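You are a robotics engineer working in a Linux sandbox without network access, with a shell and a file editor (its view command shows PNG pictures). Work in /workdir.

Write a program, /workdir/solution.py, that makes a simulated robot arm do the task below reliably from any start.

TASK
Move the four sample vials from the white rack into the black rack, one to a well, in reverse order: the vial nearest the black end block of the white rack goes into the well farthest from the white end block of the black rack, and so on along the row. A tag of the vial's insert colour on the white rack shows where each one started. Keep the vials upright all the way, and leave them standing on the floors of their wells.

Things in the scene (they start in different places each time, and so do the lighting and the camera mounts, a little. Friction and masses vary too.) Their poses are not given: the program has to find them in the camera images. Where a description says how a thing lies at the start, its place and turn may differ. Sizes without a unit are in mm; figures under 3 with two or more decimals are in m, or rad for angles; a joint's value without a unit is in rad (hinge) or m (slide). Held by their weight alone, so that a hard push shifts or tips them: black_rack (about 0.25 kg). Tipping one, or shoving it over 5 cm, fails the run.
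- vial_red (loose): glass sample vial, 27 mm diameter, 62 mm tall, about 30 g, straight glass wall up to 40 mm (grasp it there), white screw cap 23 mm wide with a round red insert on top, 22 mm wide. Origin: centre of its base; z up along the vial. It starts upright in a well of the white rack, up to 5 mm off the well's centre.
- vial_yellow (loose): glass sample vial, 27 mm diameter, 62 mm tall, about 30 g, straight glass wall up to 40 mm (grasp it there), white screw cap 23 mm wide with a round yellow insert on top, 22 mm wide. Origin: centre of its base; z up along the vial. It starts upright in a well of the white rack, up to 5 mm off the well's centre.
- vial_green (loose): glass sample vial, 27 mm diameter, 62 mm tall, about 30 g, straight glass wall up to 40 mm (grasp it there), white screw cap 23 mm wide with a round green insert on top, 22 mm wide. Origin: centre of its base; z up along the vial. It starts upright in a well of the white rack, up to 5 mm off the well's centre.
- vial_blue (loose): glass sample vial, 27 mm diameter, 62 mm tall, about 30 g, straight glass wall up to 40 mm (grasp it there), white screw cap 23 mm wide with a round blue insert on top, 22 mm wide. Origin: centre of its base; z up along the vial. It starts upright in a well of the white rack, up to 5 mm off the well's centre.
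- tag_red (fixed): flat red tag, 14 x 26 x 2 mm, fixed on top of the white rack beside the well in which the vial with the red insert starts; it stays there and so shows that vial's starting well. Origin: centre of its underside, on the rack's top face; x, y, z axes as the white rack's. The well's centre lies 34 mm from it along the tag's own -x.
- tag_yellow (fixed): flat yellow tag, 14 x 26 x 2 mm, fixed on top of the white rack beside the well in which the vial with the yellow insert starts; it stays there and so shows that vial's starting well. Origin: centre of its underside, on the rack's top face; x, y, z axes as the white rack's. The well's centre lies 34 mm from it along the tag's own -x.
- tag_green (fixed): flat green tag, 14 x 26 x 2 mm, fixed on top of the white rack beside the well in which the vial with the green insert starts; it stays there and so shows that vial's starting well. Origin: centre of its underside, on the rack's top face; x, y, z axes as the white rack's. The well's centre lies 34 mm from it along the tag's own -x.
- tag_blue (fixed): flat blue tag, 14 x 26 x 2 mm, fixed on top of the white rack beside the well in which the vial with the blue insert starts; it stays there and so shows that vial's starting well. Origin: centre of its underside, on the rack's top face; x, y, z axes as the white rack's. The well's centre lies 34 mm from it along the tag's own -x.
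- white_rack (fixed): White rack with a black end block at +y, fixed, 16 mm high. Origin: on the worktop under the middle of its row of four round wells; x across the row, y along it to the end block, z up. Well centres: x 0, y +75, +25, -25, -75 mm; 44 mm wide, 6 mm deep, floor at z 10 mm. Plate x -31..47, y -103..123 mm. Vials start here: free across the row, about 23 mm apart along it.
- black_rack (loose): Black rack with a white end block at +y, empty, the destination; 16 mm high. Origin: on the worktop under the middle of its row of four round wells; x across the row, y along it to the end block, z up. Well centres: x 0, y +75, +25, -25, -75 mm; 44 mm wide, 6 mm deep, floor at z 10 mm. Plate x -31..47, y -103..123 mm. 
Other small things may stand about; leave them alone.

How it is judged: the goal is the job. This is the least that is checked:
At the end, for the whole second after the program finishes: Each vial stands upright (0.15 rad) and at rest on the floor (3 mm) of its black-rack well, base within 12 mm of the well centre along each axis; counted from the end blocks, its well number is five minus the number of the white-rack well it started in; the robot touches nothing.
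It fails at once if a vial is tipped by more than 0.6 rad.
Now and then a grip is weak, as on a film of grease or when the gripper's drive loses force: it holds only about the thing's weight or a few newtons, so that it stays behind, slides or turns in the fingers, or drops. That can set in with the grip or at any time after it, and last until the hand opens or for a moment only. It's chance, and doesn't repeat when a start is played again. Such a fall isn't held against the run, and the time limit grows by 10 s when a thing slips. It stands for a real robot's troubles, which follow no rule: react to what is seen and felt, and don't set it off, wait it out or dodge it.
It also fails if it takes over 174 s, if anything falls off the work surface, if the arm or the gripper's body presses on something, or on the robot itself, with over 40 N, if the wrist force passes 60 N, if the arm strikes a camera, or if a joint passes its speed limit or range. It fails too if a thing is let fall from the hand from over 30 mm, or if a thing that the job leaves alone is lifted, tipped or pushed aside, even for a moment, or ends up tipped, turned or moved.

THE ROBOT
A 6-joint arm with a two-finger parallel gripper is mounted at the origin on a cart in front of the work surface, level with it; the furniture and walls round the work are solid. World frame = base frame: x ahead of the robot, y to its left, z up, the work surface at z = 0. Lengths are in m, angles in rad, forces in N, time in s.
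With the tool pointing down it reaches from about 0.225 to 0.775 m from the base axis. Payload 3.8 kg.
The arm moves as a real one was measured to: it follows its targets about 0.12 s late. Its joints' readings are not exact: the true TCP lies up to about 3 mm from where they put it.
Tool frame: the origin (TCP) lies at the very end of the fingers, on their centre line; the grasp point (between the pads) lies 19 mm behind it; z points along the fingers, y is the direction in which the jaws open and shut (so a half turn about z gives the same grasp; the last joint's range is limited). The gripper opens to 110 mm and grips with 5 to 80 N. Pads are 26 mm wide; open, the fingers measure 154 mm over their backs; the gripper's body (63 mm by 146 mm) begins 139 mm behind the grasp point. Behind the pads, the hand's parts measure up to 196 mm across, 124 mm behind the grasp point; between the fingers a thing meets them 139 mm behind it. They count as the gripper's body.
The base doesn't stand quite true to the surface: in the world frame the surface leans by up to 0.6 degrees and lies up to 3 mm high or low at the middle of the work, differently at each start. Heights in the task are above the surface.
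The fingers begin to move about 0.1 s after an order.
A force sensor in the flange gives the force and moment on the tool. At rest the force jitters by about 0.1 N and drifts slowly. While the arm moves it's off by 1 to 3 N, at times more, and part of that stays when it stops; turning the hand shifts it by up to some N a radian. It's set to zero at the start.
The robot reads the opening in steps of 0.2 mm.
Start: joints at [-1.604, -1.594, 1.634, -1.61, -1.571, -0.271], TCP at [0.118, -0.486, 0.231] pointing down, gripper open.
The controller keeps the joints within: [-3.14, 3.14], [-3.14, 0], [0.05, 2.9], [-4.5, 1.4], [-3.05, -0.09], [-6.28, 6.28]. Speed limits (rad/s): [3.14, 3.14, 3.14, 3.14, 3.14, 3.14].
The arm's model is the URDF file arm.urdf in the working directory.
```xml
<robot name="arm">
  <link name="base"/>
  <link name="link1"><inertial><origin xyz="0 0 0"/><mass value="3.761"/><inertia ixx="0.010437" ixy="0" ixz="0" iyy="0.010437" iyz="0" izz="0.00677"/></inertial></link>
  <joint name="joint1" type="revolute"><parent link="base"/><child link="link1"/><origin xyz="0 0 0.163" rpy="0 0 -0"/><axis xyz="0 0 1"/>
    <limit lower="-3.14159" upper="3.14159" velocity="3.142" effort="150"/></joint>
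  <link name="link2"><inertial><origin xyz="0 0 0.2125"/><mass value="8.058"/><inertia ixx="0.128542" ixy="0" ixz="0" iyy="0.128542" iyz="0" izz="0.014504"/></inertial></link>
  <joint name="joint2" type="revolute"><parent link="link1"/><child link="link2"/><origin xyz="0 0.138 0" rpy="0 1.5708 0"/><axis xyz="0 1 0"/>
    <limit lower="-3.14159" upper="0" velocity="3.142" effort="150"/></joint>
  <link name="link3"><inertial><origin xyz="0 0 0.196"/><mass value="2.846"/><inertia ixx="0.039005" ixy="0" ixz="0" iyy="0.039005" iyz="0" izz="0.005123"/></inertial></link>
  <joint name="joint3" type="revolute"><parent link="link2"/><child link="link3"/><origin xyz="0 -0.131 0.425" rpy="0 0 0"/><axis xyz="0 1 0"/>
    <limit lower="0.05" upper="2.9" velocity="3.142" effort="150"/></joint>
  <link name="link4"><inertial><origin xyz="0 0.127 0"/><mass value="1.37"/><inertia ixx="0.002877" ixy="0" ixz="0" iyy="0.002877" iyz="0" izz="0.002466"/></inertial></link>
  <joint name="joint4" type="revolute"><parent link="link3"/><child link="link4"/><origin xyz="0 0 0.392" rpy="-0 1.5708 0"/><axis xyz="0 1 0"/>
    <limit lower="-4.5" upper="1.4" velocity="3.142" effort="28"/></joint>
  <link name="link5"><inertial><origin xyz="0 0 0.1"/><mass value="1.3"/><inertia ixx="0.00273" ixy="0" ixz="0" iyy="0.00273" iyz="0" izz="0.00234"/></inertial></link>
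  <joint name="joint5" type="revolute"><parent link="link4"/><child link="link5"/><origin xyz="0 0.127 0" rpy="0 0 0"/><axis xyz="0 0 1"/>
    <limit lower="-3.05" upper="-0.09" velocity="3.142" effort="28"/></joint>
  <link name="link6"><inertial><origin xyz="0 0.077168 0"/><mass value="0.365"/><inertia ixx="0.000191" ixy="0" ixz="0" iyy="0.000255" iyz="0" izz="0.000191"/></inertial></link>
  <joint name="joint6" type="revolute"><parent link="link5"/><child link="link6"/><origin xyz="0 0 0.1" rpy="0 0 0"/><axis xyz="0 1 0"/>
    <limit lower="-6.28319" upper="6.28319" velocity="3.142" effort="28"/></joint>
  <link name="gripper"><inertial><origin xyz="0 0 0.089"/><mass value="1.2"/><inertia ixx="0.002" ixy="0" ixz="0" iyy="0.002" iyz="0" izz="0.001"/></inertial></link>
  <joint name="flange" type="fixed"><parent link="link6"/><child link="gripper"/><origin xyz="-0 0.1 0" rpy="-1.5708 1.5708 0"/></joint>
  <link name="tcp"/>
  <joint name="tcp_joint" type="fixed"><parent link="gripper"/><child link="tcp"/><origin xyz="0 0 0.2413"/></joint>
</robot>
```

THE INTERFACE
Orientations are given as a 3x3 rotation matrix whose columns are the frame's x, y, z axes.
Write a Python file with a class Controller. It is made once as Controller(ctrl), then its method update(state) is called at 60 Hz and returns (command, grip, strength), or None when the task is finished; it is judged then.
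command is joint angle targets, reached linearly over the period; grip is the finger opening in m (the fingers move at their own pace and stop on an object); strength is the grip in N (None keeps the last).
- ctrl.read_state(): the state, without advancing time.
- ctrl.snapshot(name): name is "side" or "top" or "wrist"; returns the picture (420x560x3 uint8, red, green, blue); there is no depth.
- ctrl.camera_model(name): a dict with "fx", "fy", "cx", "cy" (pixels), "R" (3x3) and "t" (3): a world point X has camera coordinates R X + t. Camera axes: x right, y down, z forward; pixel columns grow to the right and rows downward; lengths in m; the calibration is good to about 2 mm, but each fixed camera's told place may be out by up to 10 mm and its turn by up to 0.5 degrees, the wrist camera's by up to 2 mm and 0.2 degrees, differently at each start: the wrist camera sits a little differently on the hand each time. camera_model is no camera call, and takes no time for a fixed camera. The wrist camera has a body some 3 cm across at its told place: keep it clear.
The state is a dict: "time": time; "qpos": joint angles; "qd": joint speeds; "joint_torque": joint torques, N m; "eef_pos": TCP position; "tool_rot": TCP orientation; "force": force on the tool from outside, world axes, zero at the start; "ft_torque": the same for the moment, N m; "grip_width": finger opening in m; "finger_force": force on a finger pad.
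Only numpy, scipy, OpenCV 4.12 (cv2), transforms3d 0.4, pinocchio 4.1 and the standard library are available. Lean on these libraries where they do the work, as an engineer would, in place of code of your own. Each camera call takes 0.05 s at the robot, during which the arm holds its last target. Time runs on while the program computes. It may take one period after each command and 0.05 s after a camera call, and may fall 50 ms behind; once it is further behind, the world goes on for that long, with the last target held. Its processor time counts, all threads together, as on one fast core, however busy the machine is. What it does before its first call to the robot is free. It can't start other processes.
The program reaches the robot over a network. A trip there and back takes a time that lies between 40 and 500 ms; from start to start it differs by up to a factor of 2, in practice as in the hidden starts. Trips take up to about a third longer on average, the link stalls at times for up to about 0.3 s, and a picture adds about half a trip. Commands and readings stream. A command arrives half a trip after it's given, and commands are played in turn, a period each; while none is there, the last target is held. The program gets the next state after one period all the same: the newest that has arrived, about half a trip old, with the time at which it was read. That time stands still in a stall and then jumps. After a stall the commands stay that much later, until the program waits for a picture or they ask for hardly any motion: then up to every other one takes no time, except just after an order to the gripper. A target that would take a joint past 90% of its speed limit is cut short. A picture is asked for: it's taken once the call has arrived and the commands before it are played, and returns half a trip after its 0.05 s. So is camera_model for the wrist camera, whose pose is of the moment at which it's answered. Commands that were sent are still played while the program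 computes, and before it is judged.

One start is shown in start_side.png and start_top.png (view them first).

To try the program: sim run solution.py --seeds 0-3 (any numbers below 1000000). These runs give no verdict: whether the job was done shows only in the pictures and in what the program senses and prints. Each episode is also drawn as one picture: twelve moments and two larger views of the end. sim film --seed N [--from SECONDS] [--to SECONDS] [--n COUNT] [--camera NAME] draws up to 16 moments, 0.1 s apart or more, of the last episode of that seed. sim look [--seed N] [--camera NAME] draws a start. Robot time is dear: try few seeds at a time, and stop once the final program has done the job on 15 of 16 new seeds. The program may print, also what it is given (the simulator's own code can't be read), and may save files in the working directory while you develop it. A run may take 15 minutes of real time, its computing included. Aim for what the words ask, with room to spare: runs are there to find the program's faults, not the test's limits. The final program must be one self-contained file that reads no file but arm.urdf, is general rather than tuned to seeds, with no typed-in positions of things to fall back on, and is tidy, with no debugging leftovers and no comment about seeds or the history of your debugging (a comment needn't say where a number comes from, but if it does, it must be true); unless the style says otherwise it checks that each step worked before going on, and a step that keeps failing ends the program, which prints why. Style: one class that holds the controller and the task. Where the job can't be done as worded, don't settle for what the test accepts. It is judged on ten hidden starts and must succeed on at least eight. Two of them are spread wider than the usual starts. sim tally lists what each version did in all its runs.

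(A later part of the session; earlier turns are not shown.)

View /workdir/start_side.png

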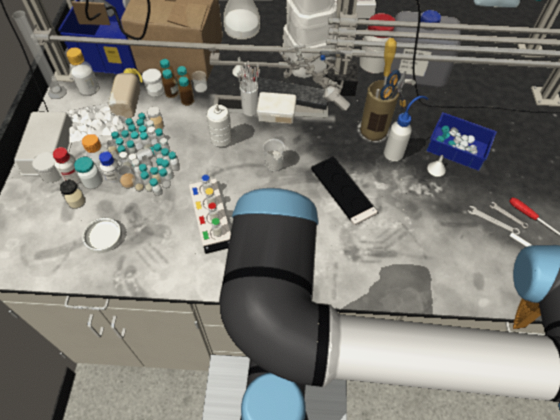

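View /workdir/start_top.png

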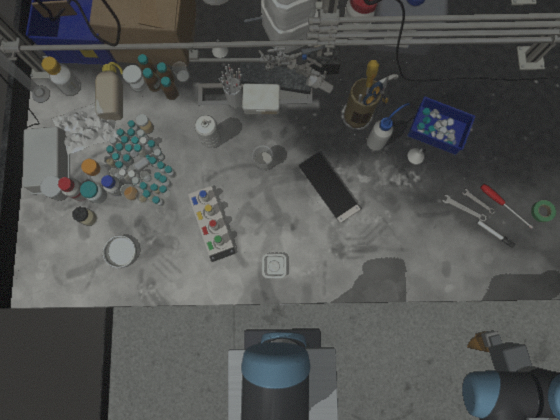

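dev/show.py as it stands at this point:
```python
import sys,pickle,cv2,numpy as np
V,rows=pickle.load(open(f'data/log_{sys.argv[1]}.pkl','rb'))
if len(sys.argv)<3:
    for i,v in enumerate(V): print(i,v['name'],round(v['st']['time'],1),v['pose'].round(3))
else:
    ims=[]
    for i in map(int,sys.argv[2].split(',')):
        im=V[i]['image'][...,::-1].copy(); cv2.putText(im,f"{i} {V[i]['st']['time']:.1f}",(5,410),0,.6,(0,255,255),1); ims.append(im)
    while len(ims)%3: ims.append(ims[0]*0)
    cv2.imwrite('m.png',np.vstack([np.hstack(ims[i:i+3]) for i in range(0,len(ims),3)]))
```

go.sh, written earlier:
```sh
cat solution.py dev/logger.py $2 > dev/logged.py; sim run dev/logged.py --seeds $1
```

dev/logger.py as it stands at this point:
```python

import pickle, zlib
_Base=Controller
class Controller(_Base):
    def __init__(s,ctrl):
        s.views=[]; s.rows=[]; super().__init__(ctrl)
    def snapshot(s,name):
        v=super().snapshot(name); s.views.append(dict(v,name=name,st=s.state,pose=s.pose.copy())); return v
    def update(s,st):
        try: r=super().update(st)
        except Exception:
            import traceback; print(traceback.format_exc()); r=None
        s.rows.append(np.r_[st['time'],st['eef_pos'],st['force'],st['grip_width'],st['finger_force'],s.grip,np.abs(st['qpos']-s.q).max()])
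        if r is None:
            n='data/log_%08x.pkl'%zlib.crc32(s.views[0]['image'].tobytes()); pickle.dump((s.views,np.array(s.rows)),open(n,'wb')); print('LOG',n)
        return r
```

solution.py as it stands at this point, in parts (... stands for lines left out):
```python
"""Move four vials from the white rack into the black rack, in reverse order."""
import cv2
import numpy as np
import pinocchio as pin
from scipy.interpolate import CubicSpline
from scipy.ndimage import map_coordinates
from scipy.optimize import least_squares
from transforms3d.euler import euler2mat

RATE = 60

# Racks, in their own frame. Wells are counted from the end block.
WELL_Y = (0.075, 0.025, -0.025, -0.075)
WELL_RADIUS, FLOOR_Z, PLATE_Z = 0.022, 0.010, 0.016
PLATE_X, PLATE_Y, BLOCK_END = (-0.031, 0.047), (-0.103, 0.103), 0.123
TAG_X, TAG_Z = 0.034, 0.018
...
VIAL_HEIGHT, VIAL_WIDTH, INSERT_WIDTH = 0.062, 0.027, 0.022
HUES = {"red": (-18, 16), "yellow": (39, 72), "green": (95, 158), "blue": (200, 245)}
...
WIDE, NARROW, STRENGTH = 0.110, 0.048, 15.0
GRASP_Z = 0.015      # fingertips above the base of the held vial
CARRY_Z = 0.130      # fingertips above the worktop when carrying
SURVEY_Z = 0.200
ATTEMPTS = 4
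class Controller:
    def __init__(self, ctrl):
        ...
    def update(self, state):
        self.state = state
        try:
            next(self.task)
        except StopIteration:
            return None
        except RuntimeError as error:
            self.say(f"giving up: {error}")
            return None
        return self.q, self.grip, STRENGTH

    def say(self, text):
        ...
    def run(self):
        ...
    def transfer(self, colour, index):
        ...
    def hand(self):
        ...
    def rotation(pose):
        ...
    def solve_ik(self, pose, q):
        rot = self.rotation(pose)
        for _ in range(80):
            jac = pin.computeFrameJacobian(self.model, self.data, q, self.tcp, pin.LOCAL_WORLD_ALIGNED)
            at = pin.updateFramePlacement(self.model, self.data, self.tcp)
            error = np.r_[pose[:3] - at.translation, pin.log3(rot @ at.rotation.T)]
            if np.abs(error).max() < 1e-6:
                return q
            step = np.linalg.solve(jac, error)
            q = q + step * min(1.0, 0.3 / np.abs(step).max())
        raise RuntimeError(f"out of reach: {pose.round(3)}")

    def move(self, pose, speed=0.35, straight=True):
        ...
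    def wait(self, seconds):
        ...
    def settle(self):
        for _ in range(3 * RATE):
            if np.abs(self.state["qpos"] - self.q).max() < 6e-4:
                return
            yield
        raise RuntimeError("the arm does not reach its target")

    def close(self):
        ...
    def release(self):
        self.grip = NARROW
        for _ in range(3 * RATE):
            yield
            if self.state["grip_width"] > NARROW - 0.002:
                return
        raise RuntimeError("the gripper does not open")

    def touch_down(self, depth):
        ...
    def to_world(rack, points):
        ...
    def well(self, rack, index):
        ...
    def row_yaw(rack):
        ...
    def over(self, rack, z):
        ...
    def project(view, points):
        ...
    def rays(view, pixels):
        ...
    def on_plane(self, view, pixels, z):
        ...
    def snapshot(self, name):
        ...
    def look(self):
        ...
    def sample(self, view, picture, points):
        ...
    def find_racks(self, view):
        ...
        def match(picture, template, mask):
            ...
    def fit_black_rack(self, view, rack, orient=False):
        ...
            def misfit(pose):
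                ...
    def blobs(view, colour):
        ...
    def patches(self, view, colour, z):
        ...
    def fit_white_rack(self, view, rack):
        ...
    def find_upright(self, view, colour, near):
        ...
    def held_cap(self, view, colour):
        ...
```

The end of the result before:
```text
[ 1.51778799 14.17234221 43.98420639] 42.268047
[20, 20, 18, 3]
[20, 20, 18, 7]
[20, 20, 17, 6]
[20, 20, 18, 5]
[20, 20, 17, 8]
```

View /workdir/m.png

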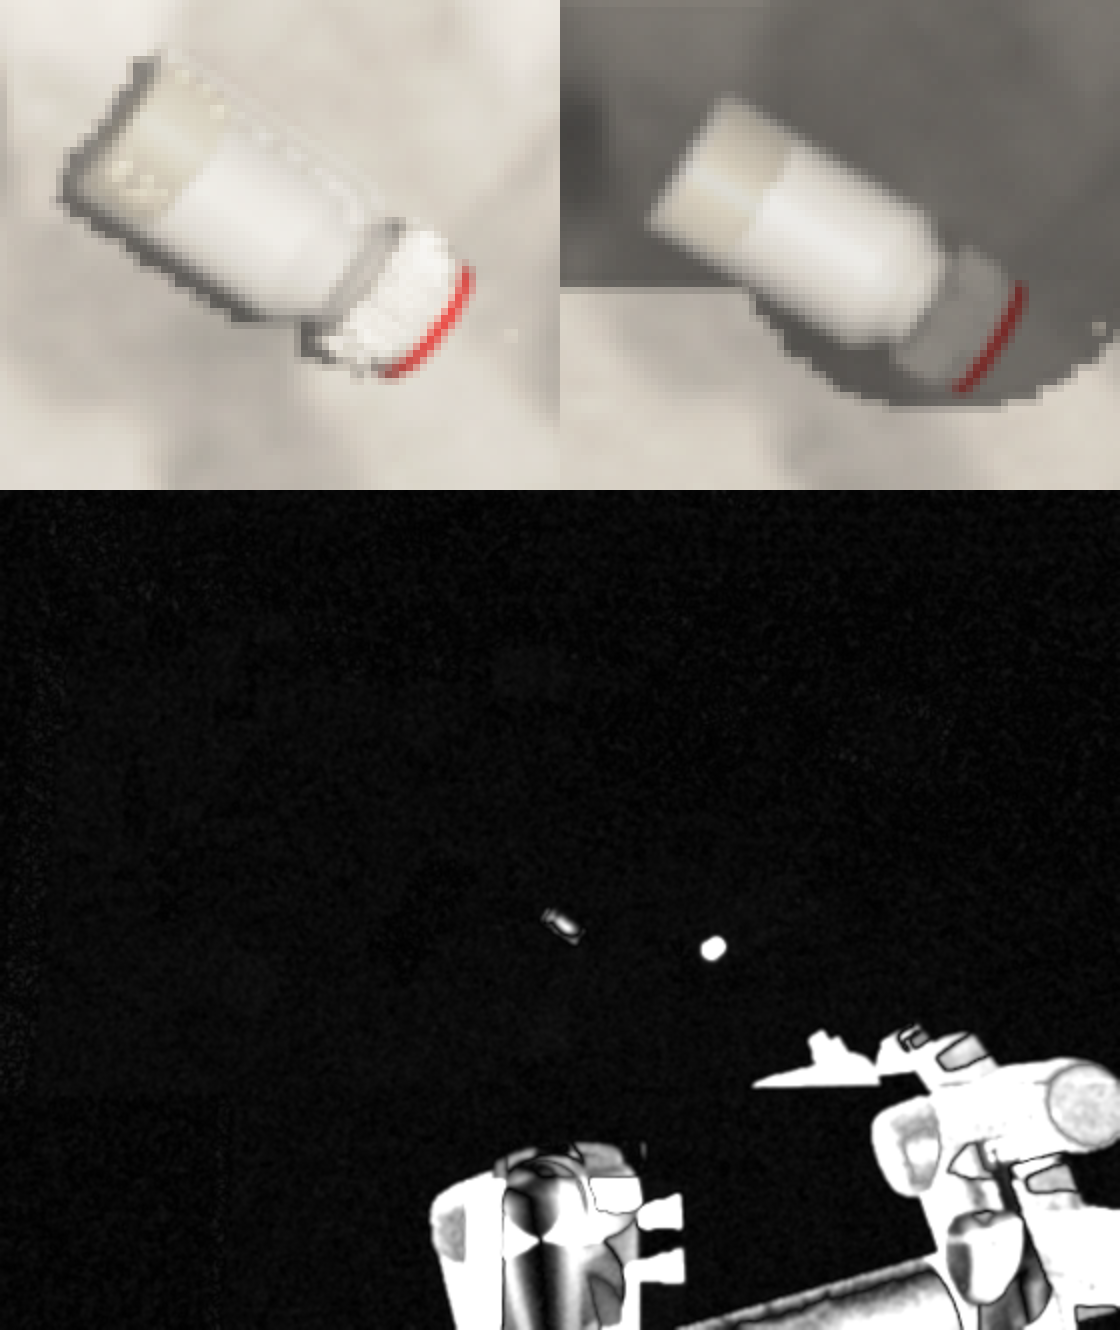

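```bash
cd /workdir; cp solution.py dev/v1.py; cat > solution.py <<'E'
"""Move four vials from the white rack into the black rack, in reverse order.

The top camera finds the racks roughly; the wrist camera measures racks and vials. Each vial is
gripped across the row, watched in the hand, set down by feel and checked. A vial that slips is put
back and gripped anew; one that falls is searched for and, if it lies, stood up again.

The task is written as generators that yield once per control period. A hand pose is
(x, y, z, yaw, pitch), a rack pose (x, y, z, yaw), and a vial (centre of its base, axis). A patch in
a picture is an ellipse (u, v, a, b, c): its centre and its semi-axis matrix [[a, b], [b, c]].
"""
from types import SimpleNamespace

import cv2
import numpy as np
import pinocchio as pin
from scipy.interpolate import CubicSpline
from scipy.ndimage import map_coordinates
from scipy.optimize import least_squares
from transforms3d.euler import euler2mat

RATE = 60
UP = np.array([0.0, 0.0, 1.0])

# Racks, in their own frame. Wells are counted from the end block.
WELL_Y = (0.075, 0.025, -0.025, -0.075)
WELL_RADIUS, FLOOR_Z, PLATE_Z = 0.022, 0.010, 0.016
PLATE_X, PLATE_Y, BLOCK_END = (-0.031, 0.047), (-0.103, 0.103), 0.123
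TAG_X, TAG_Z, TAG_HALF = 0.034, 0.018, (0.007, 0.013)

# Vials.
VIAL_HEIGHT, VIAL_RADIUS = 0.062, 0.0135
INSERT_RADIUS, INSERT_THICKNESS = 0.011, 0.002
HUES = {"red": (-18, 16), "yellow": (39, 72), "green": (95, 158), "blue": (200, 245)}  # degrees
UPRIGHT, LYING = 0.13, 0.6   # tilts below and above which a vial counts as such
CENTRED = 0.007              # largest accepted distance from the centre of a well

# Hand.
WIDE, NARROW, EMPTY = 0.110, 0.048, 0.015   # openings: to look, round a vial, with nothing held
STRENGTH, TOUCH = 15.0, 4.0                 # N
PAD_HALF, WRIST_BACK, REACH = 0.013, 0.341, (0.225, 0.80)
GRASP_Z, SLANT_GRASP_Z = 0.016, 0.022       # fingertips from the base of a standing, a lying vial
CARRY_Z, SURVEY_Z = 0.135, 0.200            # fingertip heights
SLIP = 0.003
ATTEMPTS = 5


class Controller:
    def __init__(self, ctrl):
        self.ctrl = ctrl
        self.model = pin.buildModelFromUrdf("arm.urdf")
        self.data = self.model.createData()
        self.tcp = self.model.getFrameId("tcp")
        self.state = ctrl.read_state()
        self.q = np.array(self.state["qpos"])
        hand = self.hand()
        self.pose = np.r_[hand.translation, np.arctan2(hand.rotation[1, 0], hand.rotation[0, 0]), 0.0]
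        self.home = self.pose.copy()
        self.grip = WIDE
        self.last_held = None   # where the hand last felt a vial
        self.first_view = self.white = self.black = None
        self.starts, self.goals, self.places = {}, {}, {}   # base of each colour's vial
        camera = ctrl.camera_model("wrist")
        self.mount = pin.SE3(np.array(camera["R"]), np.array(camera["t"])) * hand
        self.hand_camera = dict(camera, R=self.mount.rotation, t=self.mount.translation)
        self.task = self.run()

    def update(self, state):
        self.state = state
        if self.holding():
            self.last_held = np.array(state["eef_pos"])
        try:
            next(self.task)
        except StopIteration:
            return None
        except RuntimeError as error:
            self.say(f"giving up: {error}")
            return None
        return self.q, self.grip, STRENGTH

    def say(self, text):
        print(f"[{self.state['time']:5.1f} s] {text}")

    # ------------------------------------------------------------------ task

    def run(self):
        self.first_view = yield from self.look("top")
        white, black = self.find_racks(self.first_view)
        yield from self.move([*black.pose[:2], SURVEY_Z, black.yaw, 0], straight=False)
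        self.black = yield from self.measure_rack(black, self.fit_empty_black_rack)
        self.white = yield from self.measure_rack(white, self.fit_white_rack)
        order = self.white.colours
        self.say(f"order from the end block: {', '.join(order)}")
        for index, colour in enumerate(order):
            self.starts[colour] = self.places[colour] = self.well(self.white, index)
        self.assign_goals()

        waiting = order
        for _ in range(3):
            for colour in waiting:
                yield from self.transfer(colour)
            waiting = yield from self.misplaced()
            if not waiting:
                self.say("done: all four vials stand in their wells")
                return
        raise RuntimeError(f"not in place: {', '.join(waiting)}")

    def assign_goals(self):
        self.goals = {colour: self.well(self.black, 3 - i) for i, colour in enumerate(self.white.colours)}

    def measure_rack(self, rack, fit):
        """Look at a rack from changing heights until two measurements agree."""
        self.grip = WIDE
        trusted = False
        for z in (SURVEY_Z, CARRY_Z) * 3:
            yield from self.move([*rack.pose[:2], z, rack.yaw, 0])
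            found = fit((yield from self.look()), rack.pose)
            if found is None:
                continue
            change = found.pose - rack.pose
            found.yaw = self.row_yaw(found.pose, rack.yaw)
            if trusted and np.all(abs(change) < [0.003, 0.003, 0.005, 0.03]):
                found.pose = found.pose - change / 2
                return found
            rack, trusted = found, True
        raise RuntimeError(f"cannot measure the rack at {rack.pose[:2].round(2)}")

    def misplaced(self):
        """Colours whose vials are not seen standing in their wells of the black rack."""
        self.grip = WIDE
        yield from self.move([*self.black.pose[:2], CARRY_Z + 0.03, self.black.yaw, 0])
        view = yield from self.look()
        self.black.pose = (self.fit_black_rack(view, self.black.pose) or self.black).pose
        self.assign_goals()
        return [colour for colour, goal in self.goals.items()
                if not self.seated(self.sight(view, colour, (goal, UP)), goal)]

    def seated(self, vial, well):
        if vial is None:
            return False
        gap = vial[0] - well
        return np.hypot(*gap[:2]) < CENTRED and abs(gap[2]) < 0.0045 and self.tilt(vial[1]) < UPRIGHT

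    def transfer(self, colour):
        """Bring one vial to its goal, from wherever each attempt leaves it."""
        vial = self.places[colour], UP
        for _ in range(ATTEMPTS):
            seen = yield from self.hover(colour, vial)
            if seen is None:
                vial = yield from self.search(colour, vial[0])
            else:
                vial = yield from self.pick_and_place(colour, seen)
            self.places[colour] = vial[0]
            if self.seated(vial, self.goals[colour]):
                self.say(f"{colour} stands {1e3 * np.hypot(*(vial[0] - self.goals[colour])[:2]):.1f} mm "
                         "from the centre of its well")
                return
        raise RuntimeError(f"{colour} is not in its well after {ATTEMPTS} attempts")

    def hover(self, colour, vial):
        """Go above a vial, ready to grip it, and measure it from there."""
        self.grip = NARROW
        pose = self.grasp_pose(colour, vial)
        yield from self.move([*pose[:2], CARRY_Z, *pose[3:]])
        return self.sight((yield from self.look()), colour, vial)

    def pick_and_place(self, colour, vial):
        """One attempt at moving a vial. Returns the vial as it is found afterwards."""
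        base, axis = vial
        lying = self.tilt(axis) > LYING
        hold = yield from self.grasp(colour, vial)
        start = self.pose.copy()

        for z in (start[2] + 0.012, CARRY_Z):
            if hold is None:
                break
            yield from self.move([*start[:2], z, *start[3:]], speed=0.15)
            hold = yield from self.check_hold(colour, hold)
            if hold is not None and hold.shift > SLIP and not lying:
                self.say(f"putting {colour} back to grip it anew")
                yield from self.set_down(hold, base, start[3])
                return (yield from self.check_standing(colour, base))

        if hold is not None:
            well, yaw = self.standing_place(colour) if lying else (self.goals[colour], self.black.yaw)
            pose = self.place_pose(hold, well, yaw)
            yield from self.move([*pose[:2], CARRY_Z, *pose[3:]])
            hold = yield from self.check_hold(colour, hold)
        if hold is None:
            self.say(f"{colour} is not in the hand")
            yield from self.release()
            return (yield from self.search(colour, self.last_held))
        if (yield from self.set_down(hold, well, yaw)):
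            return (yield from self.check_standing(colour, well))
        self.say(f"{colour} did not meet the floor of the well where expected")
        return (yield from self.search(colour, well))

    def grasp(self, colour, vial):
        """Grip a vial. Returns how it sits in the hand, or None if the fingers close on nothing."""
        pose = self.grasp_pose(colour, vial)
        if pose[2] < self.white.pose[2] + PLATE_Z + 0.005:   # close to the worktop: feel the way down
            yield from self.move(pose + [0, 0, 0.012, 0, 0], speed=0.2)
            if (yield from self.touch_down(pose[2])):
                yield from self.move(self.pose + [0, 0, 0.0015, 0, 0])
        else:
            yield from self.move(pose, speed=0.2)
        yield from self.settle()
        self.last_held = vial[0]
        yield from self.close()
        view = yield from self.look()
        to_hand = self.hand().inverse()
        seen = self.sight(view, colour, vial)
        if not self.holding() or seen is None:
            if self.holding():
                self.say(f"{colour} does not sit in the hand as planned")
            return None
        axis = to_hand.rotation @ seen[1] * [1, 0, 1]   # the jaws square it up sideways
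        axis /= np.linalg.norm(axis)
        held = to_hand.act(seen[0] + VIAL_HEIGHT * seen[1]) - VIAL_HEIGHT * axis, axis
        patch = self.held_patch(view, colour, self.insert_ellipse(self.hand_camera, held))
        return SimpleNamespace(gripped=held, patch=patch, vial=held, shift=0.0)

    def check_hold(self, colour, hold):
        """Update how the vial sits in the hand from its insert; None if it is gone."""
        view = yield from self.look()
        if not self.holding():
            return None
        patch = self.held_patch(view, colour, hold.patch)
        if patch is None:
            yield from self.wait(0.5)
            if self.holding():
                raise RuntimeError(f"{colour} is held, but its insert cannot be seen")
            return None
        if np.hypot(*(patch - hold.patch)[:2]) < 1.5:
            return hold
        base, axis = hold.gripped
        pivot = base + 0.028 * axis
        bias = hold.patch - self.insert_ellipse(self.hand_camera, hold.gripped)

        def slipped(slide, turn):
            rotation = euler2mat(0, turn, 0)
            return pivot + rotation @ (base - slide * axis - pivot), rotation @ axis

        def misfit(slip):
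            return np.r_[self.insert_ellipse(self.hand_camera, slipped(*slip)) + bias - patch, 3 * slip[1]]

        slide, turn = least_squares(misfit, [0.0, 0.0], x_scale=[0.01, 0.2]).x
        hold.vial = slipped(slide, turn)
        hold.shift = np.linalg.norm(hold.vial[0] - base)
        self.say(f"{colour} has slid {1e3 * slide:.0f} mm and turned {turn:.2f} rad in the fingers")
        return hold

    def set_down(self, hold, base, yaw):
        """Stand the held vial on a spot and let go. True if it touched down at the expected height."""
        pose = self.place_pose(hold, base, yaw)
        margin = 0.005 + 0.2 * hold.shift
        if np.hypot(*(pose - self.pose)[:2]) > 0.002:
            yield from self.move([*pose[:2], self.pose[2], *pose[3:]])
        yield from self.move(pose + [0, 0, margin, 0, 0], speed=0.2)
        touched = yield from self.touch_down(pose[2] - margin)
        landed = touched and abs(self.pose[2] - pose[2]) < 0.004 and self.holding()
        yield from self.release()
        return landed

    def standing_place(self, colour):
        """An empty well without neighbours, and a yaw that leans the hand towards the other rack."""
        others = np.array([base for other, base in self.places.items() if other != colour])
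        for well, opposite in ((self.goals[colour], self.white), (self.well(self.white, 0), self.black)):
            if np.linalg.norm(others - well, axis=1).min() > 0.085:
                lean = opposite.pose[:2] - well[:2]
                return well, self.unwound(np.arctan2(lean[1], lean[0]), well)
        raise RuntimeError(f"no room to stand {colour} up")

    def check_standing(self, colour, base):
        if abs(self.pose[4]) > 0.2:
            yield from self.move([*base[:2], CARRY_Z, self.pose[3], 0])
        vial = self.sight((yield from self.look()), colour, (base, UP))
        if self.seated(vial, base):
            return vial
        return (yield from self.search(colour, base))

    def search(self, colour, near):
        """Find a vial that is not, or not surely, where it should be."""
        self.grip = WIDE
        vial = None
        if min(self.off_plate(rack, near) for rack in (self.white, self.black)) < 0:
            vial = yield from self.inspect(colour, near)
        if vial is None:
            yield from self.move([*self.pose[:2], self.home[2], *self.pose[3:]])
            yield from self.move(self.home, speed=0.6, straight=False)
            for spot in self.changes((yield from self.look("top")))[:2]:
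                vial = yield from self.inspect(colour, spot)
                if vial is not None:
                    break
        if vial is None:
            raise RuntimeError(f"{colour} cannot be found")
        self.say(f"found {colour} at {vial[0].round(3)}, tilted {self.tilt(vial[1]):.2f} rad")
        return vial

    def inspect(self, colour, spot):
        """Circle a spot until the insert's face shows, then measure the vial from three places."""
        def viewpoint(point, yaw, aside=0.0):
            pose = np.array([*point[:2], 0.03, yaw, -0.35])
            pose[:3] += self.rotation(pose) @ [0, aside, -0.15]
            return pose

        outward = np.arctan2(spot[1], spot[0])
        first = np.clip(self.pose[3], outward - np.pi / 2, outward + np.pi / 2)
        for yaw in first + np.arange(4) * np.pi / 2:
            aim, sightings = spot, []
            for aside in (0.0, -0.06, 0.06):
                pose = viewpoint(aim, yaw, aside)
                if not self.within_reach(pose):
                    continue
                yield from self.move(pose, speed=0.5, straight=np.linalg.norm((pose - self.pose)[:3]) < 0.3)
                view = yield from self.look()
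                patch = self.stray_insert(view, colour, aim)
                if patch is not None:
                    sightings.append((view, patch))
                    aim = self.on_plane(view, patch[:2], 0.03)
                elif not sightings:
                    break
            vial = self.fit_vial(sightings) if len(sightings) > 1 else None
            if vial is not None:
                return vial
        return None

    # -------------------------------------------------------- grasp geometry

    def grasp_pose(self, colour, vial):
        """A free way to grip a vial: along its axis, or slanted so that it can be stood up."""
        base, axis = vial
        if self.tilt(axis) > LYING:
            yaw = self.unwound(np.arctan2(-axis[1], -axis[0]), base)
            options = [np.r_[base + SLANT_GRASP_Z * axis, yaw, -pitch] for pitch in np.radians([45, 35])]
        else:
            rack = min((self.white, self.black), key=lambda rack: self.off_plate(rack, base))
            options = [np.r_[base + GRASP_Z * axis, yaw, np.arctan2(axis[:2] @ [np.cos(yaw), np.sin(yaw)], axis[2])]
                       for yaw in rack.yaw + np.radians([0, 90, 45, -45])]
        for pose in options:
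            if self.within_reach(pose) and self.has_room(colour, pose):
                return pose
        raise RuntimeError(f"no room to grip {colour} at {base.round(3)}")

    def place_pose(self, hold, base, yaw):
        """The hand pose in which the held vial stands upright on a spot."""
        held_base, axis = hold.vial
        pose = np.r_[base, yaw, np.arctan2(-axis[0], -axis[2])]
        pose[:3] -= self.rotation(pose) @ held_base
        return pose

    def within_reach(self, pose):
        wrist = pose[:3] - WRIST_BACK * self.rotation(pose)[:, 2]
        return REACH[0] < np.hypot(*wrist[:2]) < REACH[1]

    def has_room(self, colour, pose):
        """Whether the open fingers stay clear of the racks and the other vials."""
        rotation = self.rotation(pose)
        tips = [pose[:3] + rotation @ [x, y, 0] for x in (-PAD_HALF, PAD_HALF) for y in (-NARROW / 2, NARROW / 2)]
        if any(self.off_plate(rack, tip) < 0.002 and tip[2] < rack.pose[2] + PLATE_Z - 0.002
               for rack in (self.white, self.black) for tip in tips):
            return False
        others = [base + height * UP for other, base in self.places.items() if other != colour
                  for height in np.linspace(0, VIAL_HEIGHT - 0.005, 7)]
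        x, y, z = ((others - pose[:3]) @ rotation).T
        gaps = np.c_[abs(x) - PAD_HALF, abs(y) - (NARROW / 2 + 0.004 - 0.2 * z), z]   # the fingers taper
        return np.linalg.norm(gaps.clip(min=0), axis=1).min() > VIAL_RADIUS

    @staticmethod
    def off_plate(rack, point):
        """How far a point lies outside a rack's outline; negative inside."""
        x, y, _ = (point - rack.pose[:3]) @ euler2mat(0, 0, rack.pose[3])
        return max(PLATE_X[0] - x, x - PLATE_X[1], PLATE_Y[0] - y, y - BLOCK_END)

    @staticmethod
    def to_world(rack_pose, points):
        return np.asarray(points) @ euler2mat(0, 0, rack_pose[3]).T + rack_pose[:3]

    def well(self, rack, index):
        return self.to_world(rack.pose, [0, WELL_Y[index], FLOOR_Z])

    @staticmethod
    def row_yaw(rack_pose, near):
        """Of the two hand yaws with the jaws across the row, the one closer to a given yaw."""
        return near + (rack_pose[3] - near) % np.pi - np.pi / 2

    @staticmethod
    def unwound(yaw, point):
        """The equivalent yaw that keeps the last joint well inside its range."""
        lowest = np.arctan2(point[1], point[0]) - np.pi / 2
        return lowest + (yaw - lowest) % (2 * np.pi)

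    @staticmethod
    def tilt(axis):
        return np.arccos(np.clip(axis[2], -1, 1))

    # ---------------------------------------------------------------- motion

    def hand(self):
        return pin.SE3(np.array(self.state["tool_rot"]), np.array(self.state["eef_pos"]))

    def holding(self):
        return self.grip == 0 and self.state["grip_width"] > EMPTY

    @staticmethod
    def rotation(pose):
        return euler2mat(np.pi, pose[4], pose[3])

    def solve_ik(self, pose, q):
        rotation = self.rotation(pose)
        for _ in range(80):
            jacobian = pin.computeFrameJacobian(self.model, self.data, q, self.tcp, pin.LOCAL_WORLD_ALIGNED)
            at = pin.updateFramePlacement(self.model, self.data, self.tcp)
            error = np.r_[pose[:3] - at.translation, pin.log3(rotation @ at.rotation.T)]
            if abs(error).max() < 1e-6:
                return q
            step = np.linalg.solve(jacobian, error)
            q = q + step * min(1.0, 0.3 / abs(step).max())
        raise RuntimeError(f"out of reach: {pose.round(3)}")

    def move(self, pose, speed=0.4, straight=True):
        """Minimum-jerk move along a straight line or, for wide swings, straight in joint space."""
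        pose = np.array(pose, float)
        knots = np.linspace(self.pose, pose, 13)
        if not straight:   # guide the inverse kinematics round the base
            ends = knots[[0, -1], 0] + 1j * knots[[0, -1], 1]
            arc = np.geomspace(1, ends[1] / ends[0], len(knots)) * ends[0]
            knots[:, :2] = np.c_[arc.real, arc.imag]
        path = [self.q]
        for knot in knots[1:]:
            path.append(self.solve_ik(knot, path[-1]))
        path = np.array(path if straight else [path[0], path[-1]])
        if np.any(path < self.model.lowerPositionLimit + 0.02) or np.any(path > self.model.upperPositionLimit - 0.02):
            raise RuntimeError(f"a joint would leave its range on the way to {pose.round(3)}")
        shares = np.linspace(0, 1, len(path))
        spline = CubicSpline(shares, path)
        distance = np.linalg.norm(pose[:3] - self.pose[:3])
        turn = abs(spline(shares, 1)).max()
        seconds = max(0.3, 1.875 * distance / speed, 2.4 * np.sqrt(distance), turn, 0.9 * np.sqrt(turn))
        for u in np.linspace(0, 1, int(seconds * RATE) + 1)[1:]:
            self.q = spline(u ** 3 * (10 - 15 * u + 6 * u * u))
            yield
        self.pose = pose

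    @staticmethod
    def wait(seconds):
        for _ in range(round(seconds * RATE)):
            yield

    @staticmethod
    def wait_until(condition, failure):
        for _ in range(3 * RATE):
            if condition():
                return
            yield
        raise RuntimeError(failure)

    def settle(self):
        yield from self.wait_until(lambda: abs(self.state["qpos"] - self.q).max() < 1e-3,
                                   "the arm does not reach its target")

    def close(self):
        self.grip = 0.0
        yield from self.wait_until(lambda: self.state["grip_width"] < 2 * VIAL_RADIUS + 0.003,
                                   "the gripper does not close")

    def release(self):
        """Open the hand and rise clear of the vials."""
        self.grip = NARROW
        yield from self.wait_until(lambda: self.state["grip_width"] > NARROW - 0.002, "the gripper does not open")
        yield from self.move([*self.pose[:2], CARRY_Z, *self.pose[3:]], speed=0.25)

    def touch_down(self, lowest):
        """Creep down until contact is felt, and stay at the height where it was. False if there is none."""
        yield from self.wait_until(lambda: abs(self.state["eef_pos"][2] - self.pose[2]) < 0.001,
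                                   "the arm does not reach its target")
        forces = []
        for _ in range(8):
            yield
            forces.append(self.state["force"][2])
        rest = np.median(forces)
        while self.state["eef_pos"][2] > lowest + 5e-4:
            self.pose[2] = max(lowest, self.pose[2] - 0.005 / RATE)
            self.q = self.solve_ik(self.pose, self.q)
            yield
            if self.state["force"][2] - rest > TOUCH:
                yield from self.move([*self.pose[:2], self.state["eef_pos"][2], *self.pose[3:]])
                return True
            if self.pose[2] == lowest and abs(self.state["qpos"] - self.q).max() < 1e-3:
                break
        return False

    # --------------------------------------------------------------- cameras

    def look(self, name="wrist"):
        """A picture with its camera model, taken once the arm has caught up with its target."""
        yield from self.wait(0.3)
        image = self.ctrl.snapshot(name)
        self.state = self.ctrl.read_state()
        if name != "wrist":
            return dict(self.ctrl.camera_model(name), image=image)
        camera = self.mount * pin.SE3(self.rotation(self.pose), self.pose[:3]).inverse()
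        return dict(self.hand_camera, R=camera.rotation.copy(), t=camera.translation.copy(), image=image)

    @staticmethod
    def project(view, points):
        seen = np.asarray(points) @ view["R"].T + view["t"]
        return seen[..., :2] / seen[..., 2:] * [view["fx"], view["fy"]] + [view["cx"], view["cy"]]

    @staticmethod
    def on_plane(view, pixels, z):
        eye = -view["t"] @ view["R"]
        rays = (pixels - [view["cx"], view["cy"]]) / [view["fx"], view["fy"]] @ view["R"][:2] + view["R"][2]
        return eye + rays * (z - eye[2]) / rays[..., 2:]

    def sample(self, view, picture, points):
        pixels = self.project(view, points)
        return map_coordinates(picture, [pixels[..., 1], pixels[..., 0]], order=1, mode="nearest")

    @staticmethod
    def ellipse(centre, covariance):
        values, vectors = np.linalg.eigh(covariance)
        axes = 2 * vectors * np.sqrt(abs(values)) @ vectors.T
        return np.r_[centre, axes[np.triu_indices(2)]]

    @staticmethod
    def semi_axes(patch):
        return np.linalg.eigvalsh(patch[[[2, 3], [3, 4]]])

    def patches(self, view, colour):
        """The solid patches of a colour. Edges are put at half the local chroma, which shadows spare."""
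        hue, saturation, value = cv2.split(cv2.cvtColor(np.float32(view["image"]), cv2.COLOR_RGB2HSV))
        low, high = HUES[colour]
        square = np.ones((3, 3), np.uint8)
        core = np.uint8(((hue - low) % 360 < high - low) & (saturation > 0.27) & (value > 30))
        core = cv2.morphologyEx(core, cv2.MORPH_OPEN, square)
        chroma = saturation * value
        cover = np.clip((chroma / (cv2.dilate(chroma * core, square, iterations=2) + 1) - 0.35) / 0.3, 0, 1)
        count, labels = cv2.connectedComponents(cv2.dilate(core, square))
        found = []
        for label in range(1, count):
            rows, cols = np.nonzero(labels == label)
            weights, pixels = cover[rows, cols], np.c_[cols, rows]
            if weights.sum() > 40:
                patch = self.ellipse(np.average(pixels, 0, weights), np.cov(pixels.T, aweights=weights))
                if weights.sum() > 0.8 * np.pi * self.semi_axes(patch).prod():
                    found.append(patch)
        return found

    def match(self, view, colour, expected, reach):
        """The nearest patch, within some pixels, that has the shape of the expected one."""
        alike = [patch for patch in self.patches(view, colour)
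                 if abs(patch - expected)[2:].max() < 0.22 * self.semi_axes(expected)[1]
                 and np.hypot(*(patch - expected)[:2]) < reach]
        return min(alike, key=lambda patch: np.hypot(*(patch - expected)[:2]), default=None)

    # ---------------------------------------------------------- seeing racks

    def find_racks(self, view):
        """Rough white and black rack, by matching templates to a plan of the reachable worktop."""
        step, half = 0.004, 38
        xs, ys = np.arange(0.08, 0.93, step), np.arange(-0.72, 0.72, step)
        grid = np.dstack(np.broadcast_arrays(xs[:, None], ys, PLATE_Z))
        plan = np.float32(cv2.remap(view["image"], np.float32(self.project(view, grid)), None,
                                    cv2.INTER_LINEAR, borderMode=cv2.BORDER_REPLICATE))
        light = np.log(plan.max(2) + 10)
        plan /= np.median(plan, axis=(0, 1))
        colour = np.ptp(plan, axis=2) / (plan.max(2) + 0.2)
        a, b = np.mgrid[-half:half + 1, -half:half + 1] * step

        def likeness(picture, template, mask):
            score = cv2.matchTemplate(picture, np.float32(template), cv2.TM_CCOEFF_NORMED, mask=np.float32(mask))
            return np.nan_to_num(score, posinf=0, neginf=0)

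        yaws = np.radians(np.arange(0, 360, 6))
        white, black = [], []
        for yaw in yaws:
            x, y = np.cos(yaw) * a + np.sin(yaw) * b, np.cos(yaw) * b - np.sin(yaw) * a
            outside = np.max([PLATE_X[0] - x, x - PLATE_X[1], PLATE_Y[0] - y, y - BLOCK_END], axis=0)
            plate, near, block = outside < 0, outside < 0.012, y > PLATE_Y[1]
            tags = (abs(x - TAG_X) < TAG_HALF[0]) & (abs(y[..., None] - WELL_Y).min(2) < TAG_HALF[1])
            no_vials = near & ((abs(x) > 0.02) | (abs(y) > 0.095))
            black.append(likeness(light, np.where(plate, block, 0.75), near))
            white.append((likeness(light, np.where(plate, ~block, 0.75), no_vials & ~tags)
                          + likeness(colour, tags, no_vials)) / 2)
        racks = []
        for name, scores in ("white", np.array(white)), ("black", np.array(black)):
            if scores.max() < 0.5:
                raise RuntimeError(f"the {name} rack is not in the top view")
            k, i, j = np.unravel_index(scores.argmax(), scores.shape)
            pose = np.array([xs[i + half], ys[j + half], 0, yaws[k]])
            # Of the two ways to face the row, take the one with the wrist camera nearer the base.
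            racks.append(SimpleNamespace(pose=pose, yaw=self.row_yaw(pose, np.arctan2(pose[1], pose[0]))))
        return racks

    def fit_white_rack(self, view, pose):
        """Pose of the white rack and order of its colours, from the four tags."""
        corners = np.array([(TAG_X + i * TAG_HALF[0], j * TAG_HALF[1], TAG_Z) for i in (-1, 1) for j in (-1, 1)])
        corners = self.project(view, self.to_world(pose, corners))
        middle_tag = self.ellipse(corners.mean(0), np.cov(corners.T, bias=True) / 3)
        along = corners[1] - corners[0]
        tags = {colour: self.match(view, colour, middle_tag, 4.6 * np.hypot(*along)) for colour in HUES}
        if any(tag is None for tag in tags.values()):
            return None
        colours = sorted(tags, key=lambda colour: -tags[colour][:2] @ along)
        model = [(TAG_X, y, TAG_Z) for y in WELL_Y]
        pixels = [tags[colour][:2] for colour in colours]
        fit = least_squares(lambda pose: (self.project(view, self.to_world(pose, model)) - pixels).ravel(), pose)
        return SimpleNamespace(pose=fit.x, colours=colours) if abs(fit.fun).max() < 2 else None

    @staticmethod
    def log_light(view):
        return np.log(cv2.GaussianBlur(view["image"].mean(2), (0, 0), 0.7) + 20)

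    def fit_black_rack(self, view, pose):
        """Pose of the black rack, from the four edges of its dark top face."""
        light = self.log_light(view)
        edges = [(x, y, PLATE_Z, side, 0, 0) for x, side in zip(PLATE_X, (-1, 1))
                 for y in np.linspace(-0.095, 0.095, 24)]
        edges += [(x, y, PLATE_Z, 0, side, 0) for y, side in zip(PLATE_Y, (-1, 1))
                  for x in np.linspace(-0.027, 0.043, 24)]
        points, normals = np.hsplit(np.array(edges), 2)

        def misfit_mm(pose, pixels):
            gaps = self.on_plane(view, pixels, pose[2] + PLATE_Z) - self.to_world(pose, points)
            return 1e3 * (gaps * (self.to_world(pose, normals) - pose[:3])).sum(1)

        for reach in (0.030, 0.012, 0.004):
            steps = np.arange(-reach, reach, 2.5e-4)[:, None]
            across = self.to_world(pose, points[:, None] + normals[:, None] * steps)
            rise = cv2.GaussianBlur(np.gradient(self.sample(view, light, across), axis=1), (9, 1), 1.5)
            pixels = self.project(view, across[np.arange(len(points)), rise.argmax(1)])
            fit = least_squares(misfit_mm, pose, args=(pixels,), loss="cauchy", f_scale=100 * reach)
            pose = fit.x
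        on_edge = (abs(fit.fun) < 1.2).reshape(4, -1).mean(1)
        return SimpleNamespace(pose=pose) if on_edge.min() > 0.3 and on_edge.mean() > 0.6 and abs(pose[2]) < 0.015 else None

    def fit_empty_black_rack(self, view, pose):
        """The same, turned end for end if the rims of the wells and the end block show that way round."""
        rack = self.fit_black_rack(view, pose)
        if rack is None:
            return None
        slope = np.hypot(*np.gradient(self.log_light(view)))
        rims = [(WELL_RADIUS * np.cos(angle), y + WELL_RADIUS * np.sin(angle), PLATE_Z)
                for y in WELL_Y for angle in np.linspace(0, 2 * np.pi, 48, endpoint=False)]
        block = [(x, BLOCK_END, PLATE_Z) for x in np.linspace(*PLATE_X, 30)]
        block += [(x, y, PLATE_Z) for x in PLATE_X for y in np.linspace(PLATE_Y[1] + 0.004, BLOCK_END, 10)]

        def evidence(pose):
            return np.prod([np.sqrt(self.sample(view, slope, self.to_world(pose, marks))).mean()
                            for marks in (rims, block)])

        turned = np.r_[self.to_world(rack.pose, [sum(PLATE_X), 0, 0]), rack.pose[3] + np.pi]
        rack.pose = max(rack.pose, turned, key=evidence)
        return rack

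    # ---------------------------------------------------------- seeing vials

    def insert_ellipse(self, view, vial):
        """The patch that a vial's insert makes in a picture."""
        base, axis = vial
        centre = base + (VIAL_HEIGHT - INSERT_THICKNESS / 2) * axis
        radii = INSERT_RADIUS * np.linalg.svd(axis[None])[2][1:]
        rim = self.project(view, centre + np.r_[radii, -radii])
        patch = self.ellipse(rim.mean(0), np.cov(rim.T, bias=True) / 2)
        side = self.project(view, centre + INSERT_THICKNESS / 2 * axis) - self.project(view, centre)
        patch[2:] += np.outer(side, side)[np.triu_indices(2)] / (np.hypot(*side) + 1e-9)
        return patch

    def sight(self, view, colour, vial):
        """Where a vial of known height and axis is, if it shows near its expected place."""
        base, axis = vial
        expected = self.insert_ellipse(view, vial)
        patch = self.match(view, colour, expected, 2 * self.semi_axes(expected)[1])
        if patch is None:
            return None
        there, here = self.on_plane(view, np.array([expected[:2], patch[:2]]), base[2] + VIAL_HEIGHT * axis[2])
        return base + here - there, axis

    def held_patch(self, view, colour, expected):
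        """The insert between the fingers; it may have moved along the gap."""
        between = [patch for patch in self.patches(view, colour)
                   if abs(patch[0] - expected[0]) < 10 and abs(patch[2] / expected[2] - 1) < 0.35]
        return min(between, key=lambda patch: abs(patch[1] - expected[1]), default=None)

    def stray_insert(self, view, colour, spot):
        """The patch nearest a spot that could be the face of an insert at any tilt."""
        tag = self.to_world(self.white.pose, [TAG_X, WELL_Y[self.white.colours.index(colour)], TAG_Z])
        best, nearest = None, 0.15
        for patch in self.patches(view, colour):
            point = self.on_plane(view, patch[:2], 0.04)
            minor, major = self.semi_axes(patch) * (view["R"] @ point + view["t"])[2] / view["fx"] / INSERT_RADIUS
            distance = np.hypot(*(point - spot)[:2])
            is_tag = np.linalg.norm(self.on_plane(view, patch[:2], tag[2]) - tag) < 0.010
            if 0.75 < major < 1.35 and minor > 0.25 and not is_tag and distance < nearest:
                best, nearest = patch, distance
        return best

    def fit_vial(self, sightings):
        """The vial that explains its insert's patches in several views, or None."""
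        def vial(x):
            axis = pin.exp3(np.r_[x[3:], 0]) @ UP
            return x[:3] - VIAL_HEIGHT * axis, axis

        def misfit(x):
            return np.concatenate([self.insert_ellipse(view, vial(x)) - patch for view, patch in sightings])

        view, patch = sightings[0]
        insert = self.on_plane(view, patch[:2], 0.04)
        fits = [least_squares(misfit, np.r_[insert, tilt], loss="soft_l1", x_scale=[1, 1, 1, 50, 50])
                for tilt in ((0, 0), (1.2, 0), (-1.2, 0), (0, 1.2), (0, -1.2))]
        fit = min(fits, key=lambda fit: fit.cost)
        if abs(fit.fun).max() > 3 or not 0 < fit.x[2] < 0.095:
            return None
        insert, axis = fit.x[:3], vial(fit.x)[1]
        axis = axis * np.sign(axis @ (-view["t"] @ view["R"] - insert))   # the face was towards the camera
        if self.tilt(axis) < UPRIGHT:
            axis = UP
        elif abs(axis[2]) < UPRIGHT:
            axis = np.r_[axis[:2], 0] / np.hypot(*axis[:2])
        return insert - VIAL_HEIGHT * axis, axis

    def changes(self, view):
        """Spots where the top view differs from the first one; those that moved vials explain come last."""
        change = abs(cv2.GaussianBlur(np.float32(view["image"]) - self.first_view["image"], (0, 0), 1)).max(2)
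        explained = np.zeros(change.shape, np.uint8)
        for colour, start in self.starts.items():
            for base in (start, self.places[colour]):
                ends = np.int32(self.project(view, [base, base + VIAL_HEIGHT * UP]))
                cv2.line(explained, *ends.tolist(), 1, 13)
        count, labels = cv2.connectedComponents(cv2.dilate(np.uint8(change > 8), np.ones((3, 3))))
        spots = []
        for label in range(1, count):
            new = (labels == label) & (explained == 0)
            if new.sum() > 25:
                spot = self.on_plane(view, np.argwhere(new).mean(0)[::-1], VIAL_RADIUS)
                if spot[0] > REACH[0] and np.hypot(*spot[:2]) < REACH[1]:
                    spots.append((explained[labels == label].any(), -change[new].sum(), spot))
        return [spot for *_, spot in sorted(spots, key=lambda entry: entry[:2])]
E
cat > dev/logger.py <<'E'

import pickle, zlib
_Base=Controller
class Controller(_Base):
    def __init__(s,ctrl):
        s.views=[]; s.rows=[]; super().__init__(ctrl)
    def look(s,name='wrist'):
        v=yield from super().look(name); s.views.append(dict(v,name=name,st=s.state,pose=s.pose.copy())); return v
    def touch_down(s,lowest):
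        z=s.pose[2]; r=yield from super().touch_down(lowest); s.say(f'   touch {r} {1e3*(s.pose[2]-(z+lowest)/2):.1f}'); return r
    def update(s,st):
        try: r=super().update(st)
        except Exception:
            import traceback; print(traceback.format_exc()); r=None
        s.rows.append(np.r_[st['time'],st['eef_pos'],st['force'],st['grip_width'],st['finger_force'],s.grip,np.abs(st['qpos']-s.q).max()])
        if r is None:
            n='data/log_%08x.pkl'%zlib.crc32(s.views[0]['image'].tobytes()); pickle.dump((s.views,np.array(s.rows)),open(n,'wb')); print('LOG',n)
            pickle.dump({k:getattr(s,k) for k in ('white','black','starts','goals','places','hand_camera')},open(n.replace('log_','obj_'),'wb'))
        return r
E
cat > dev/drop1.py <<'E'

class Controller(Controller):
    n=0
    def update(s,st):
        r=super().update(st)
        if r is None: return r
        if s.holding() and s.black is not None and not getattr(s,'did',0) and sum(np.allclose(s.places[c],s.starts[c]) for c in s.places)==3:
            p=st['eef_pos']
            if p[2]>.12 and s.off_plate(s.white,p)>.06: s.did=1; s.n=20; s.say('INDUCED DROP')
        if s.n>0: s.n-=1; return r[0],.04,r[2]
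        return r
E
sh dev/go.sh 3 dev/drop1.py
```

```text
seed 3: ran (75.83 s, 0.71 s of it while the program computed)
  peaks (forces smoothed over 0.04 s; joint_speed as a share of its limit): {'wrist_N': 15.65, 'joint_speed': 0.59}
  printed:
    [ 12.4 s] order from the end block: red, blue, yellow, green
    [ 25.0 s]    touch True 1.9
    [ 27.0 s] red stands 0.7 mm from the centre of its well
    [ 37.1 s] INDUCED DROP
    [ 38.8 s] blue is not in the hand
    [ 74.4 s] giving up: blue cannot be found
    LOG data/log_2aa8c885.pkl
seed 3 drawn, picture: /workdir/pics/film_7_3.png
1 run
```

```bash
cd /workdir; python3 dev/show.py 2aa8c885; python3 dev/show.py 2aa8c885 16,17,18,19,20,21,22,23,24
```

View /workdir/m.png

```text
0 top 0.8 [ 0.118 -0.486  0.231  1.809  0.   ]
1 wrist 6.6 [ 0.552  0.228  0.2   -0.524  0.   ]
2 wrist 8.0 [ 0.559  0.239  0.135 -0.55   0.   ]
3 wrist 11.1 [ 0.524 -0.292  0.2   -1.047  0.   ]
4 wrist 12.4 [ 0.528 -0.285  0.135 -1.037  0.   ]
5 wrist 13.8 [ 0.49  -0.221  0.135 -1.037  0.   ]
6 wrist 16.3 [ 0.489 -0.218  0.025 -1.037  0.   ]
7 wrist 17.4 [ 0.489 -0.218  0.037 -1.037  0.   ]
8 wrist 19.3 [ 0.489 -0.218  0.135 -1.037  0.   ]
9 wrist 22.2 [ 0.495  0.278  0.135 -0.551 -0.   ]
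10 wrist 27.0 [ 0.495  0.278  0.135 -0.551 -0.   ]
11 wrist 30.2 [ 0.515 -0.264  0.135 -1.037  0.   ]
12 wrist 32.8 [ 0.517 -0.264  0.025 -1.037  0.   ]
13 wrist 33.7 [ 0.517 -0.264  0.037 -1.037  0.   ]
14 wrist 35.7 [ 0.517 -0.264  0.135 -1.037  0.   ]
15 wrist 38.8 [ 0.538  0.252  0.135 -0.551 -0.   ]
16 wrist 40.9 [ 0.492  0.227  0.171 -0.551 -0.35 ]
17 wrist 43.7 [ 0.509  0.157  0.171  1.02  -0.35 ]
18 wrist 46.1 [ 0.58   0.174  0.171  2.591 -0.35 ]
19 wrist 48.0 [ 0.563  0.244  0.171  4.162 -0.35 ]
20 top 51.9 [ 0.118 -0.486  0.231  1.809  0.   ]
21 wrist 55.9 [ 0.665  0.181  0.171  1.809 -0.35 ]
22 wrist 59.7 [ 0.64   0.281  0.171  4.95  -0.35 ]
23 wrist 62.3 [ 0.603  0.219  0.171  6.521 -0.35 ]
24 wrist 67.3 [ 0.467 -0.307  0.171  1.081 -0.35 ]
25 wrist 69.3 [ 0.536 -0.286  0.171  2.652 -0.35 ]
26 wrist 71.6 [ 0.515 -0.217  0.171  4.222 -0.35 ]
27 wrist 74.4 [ 0.446 -0.238  0.171  5.793 -0.35 ]
```

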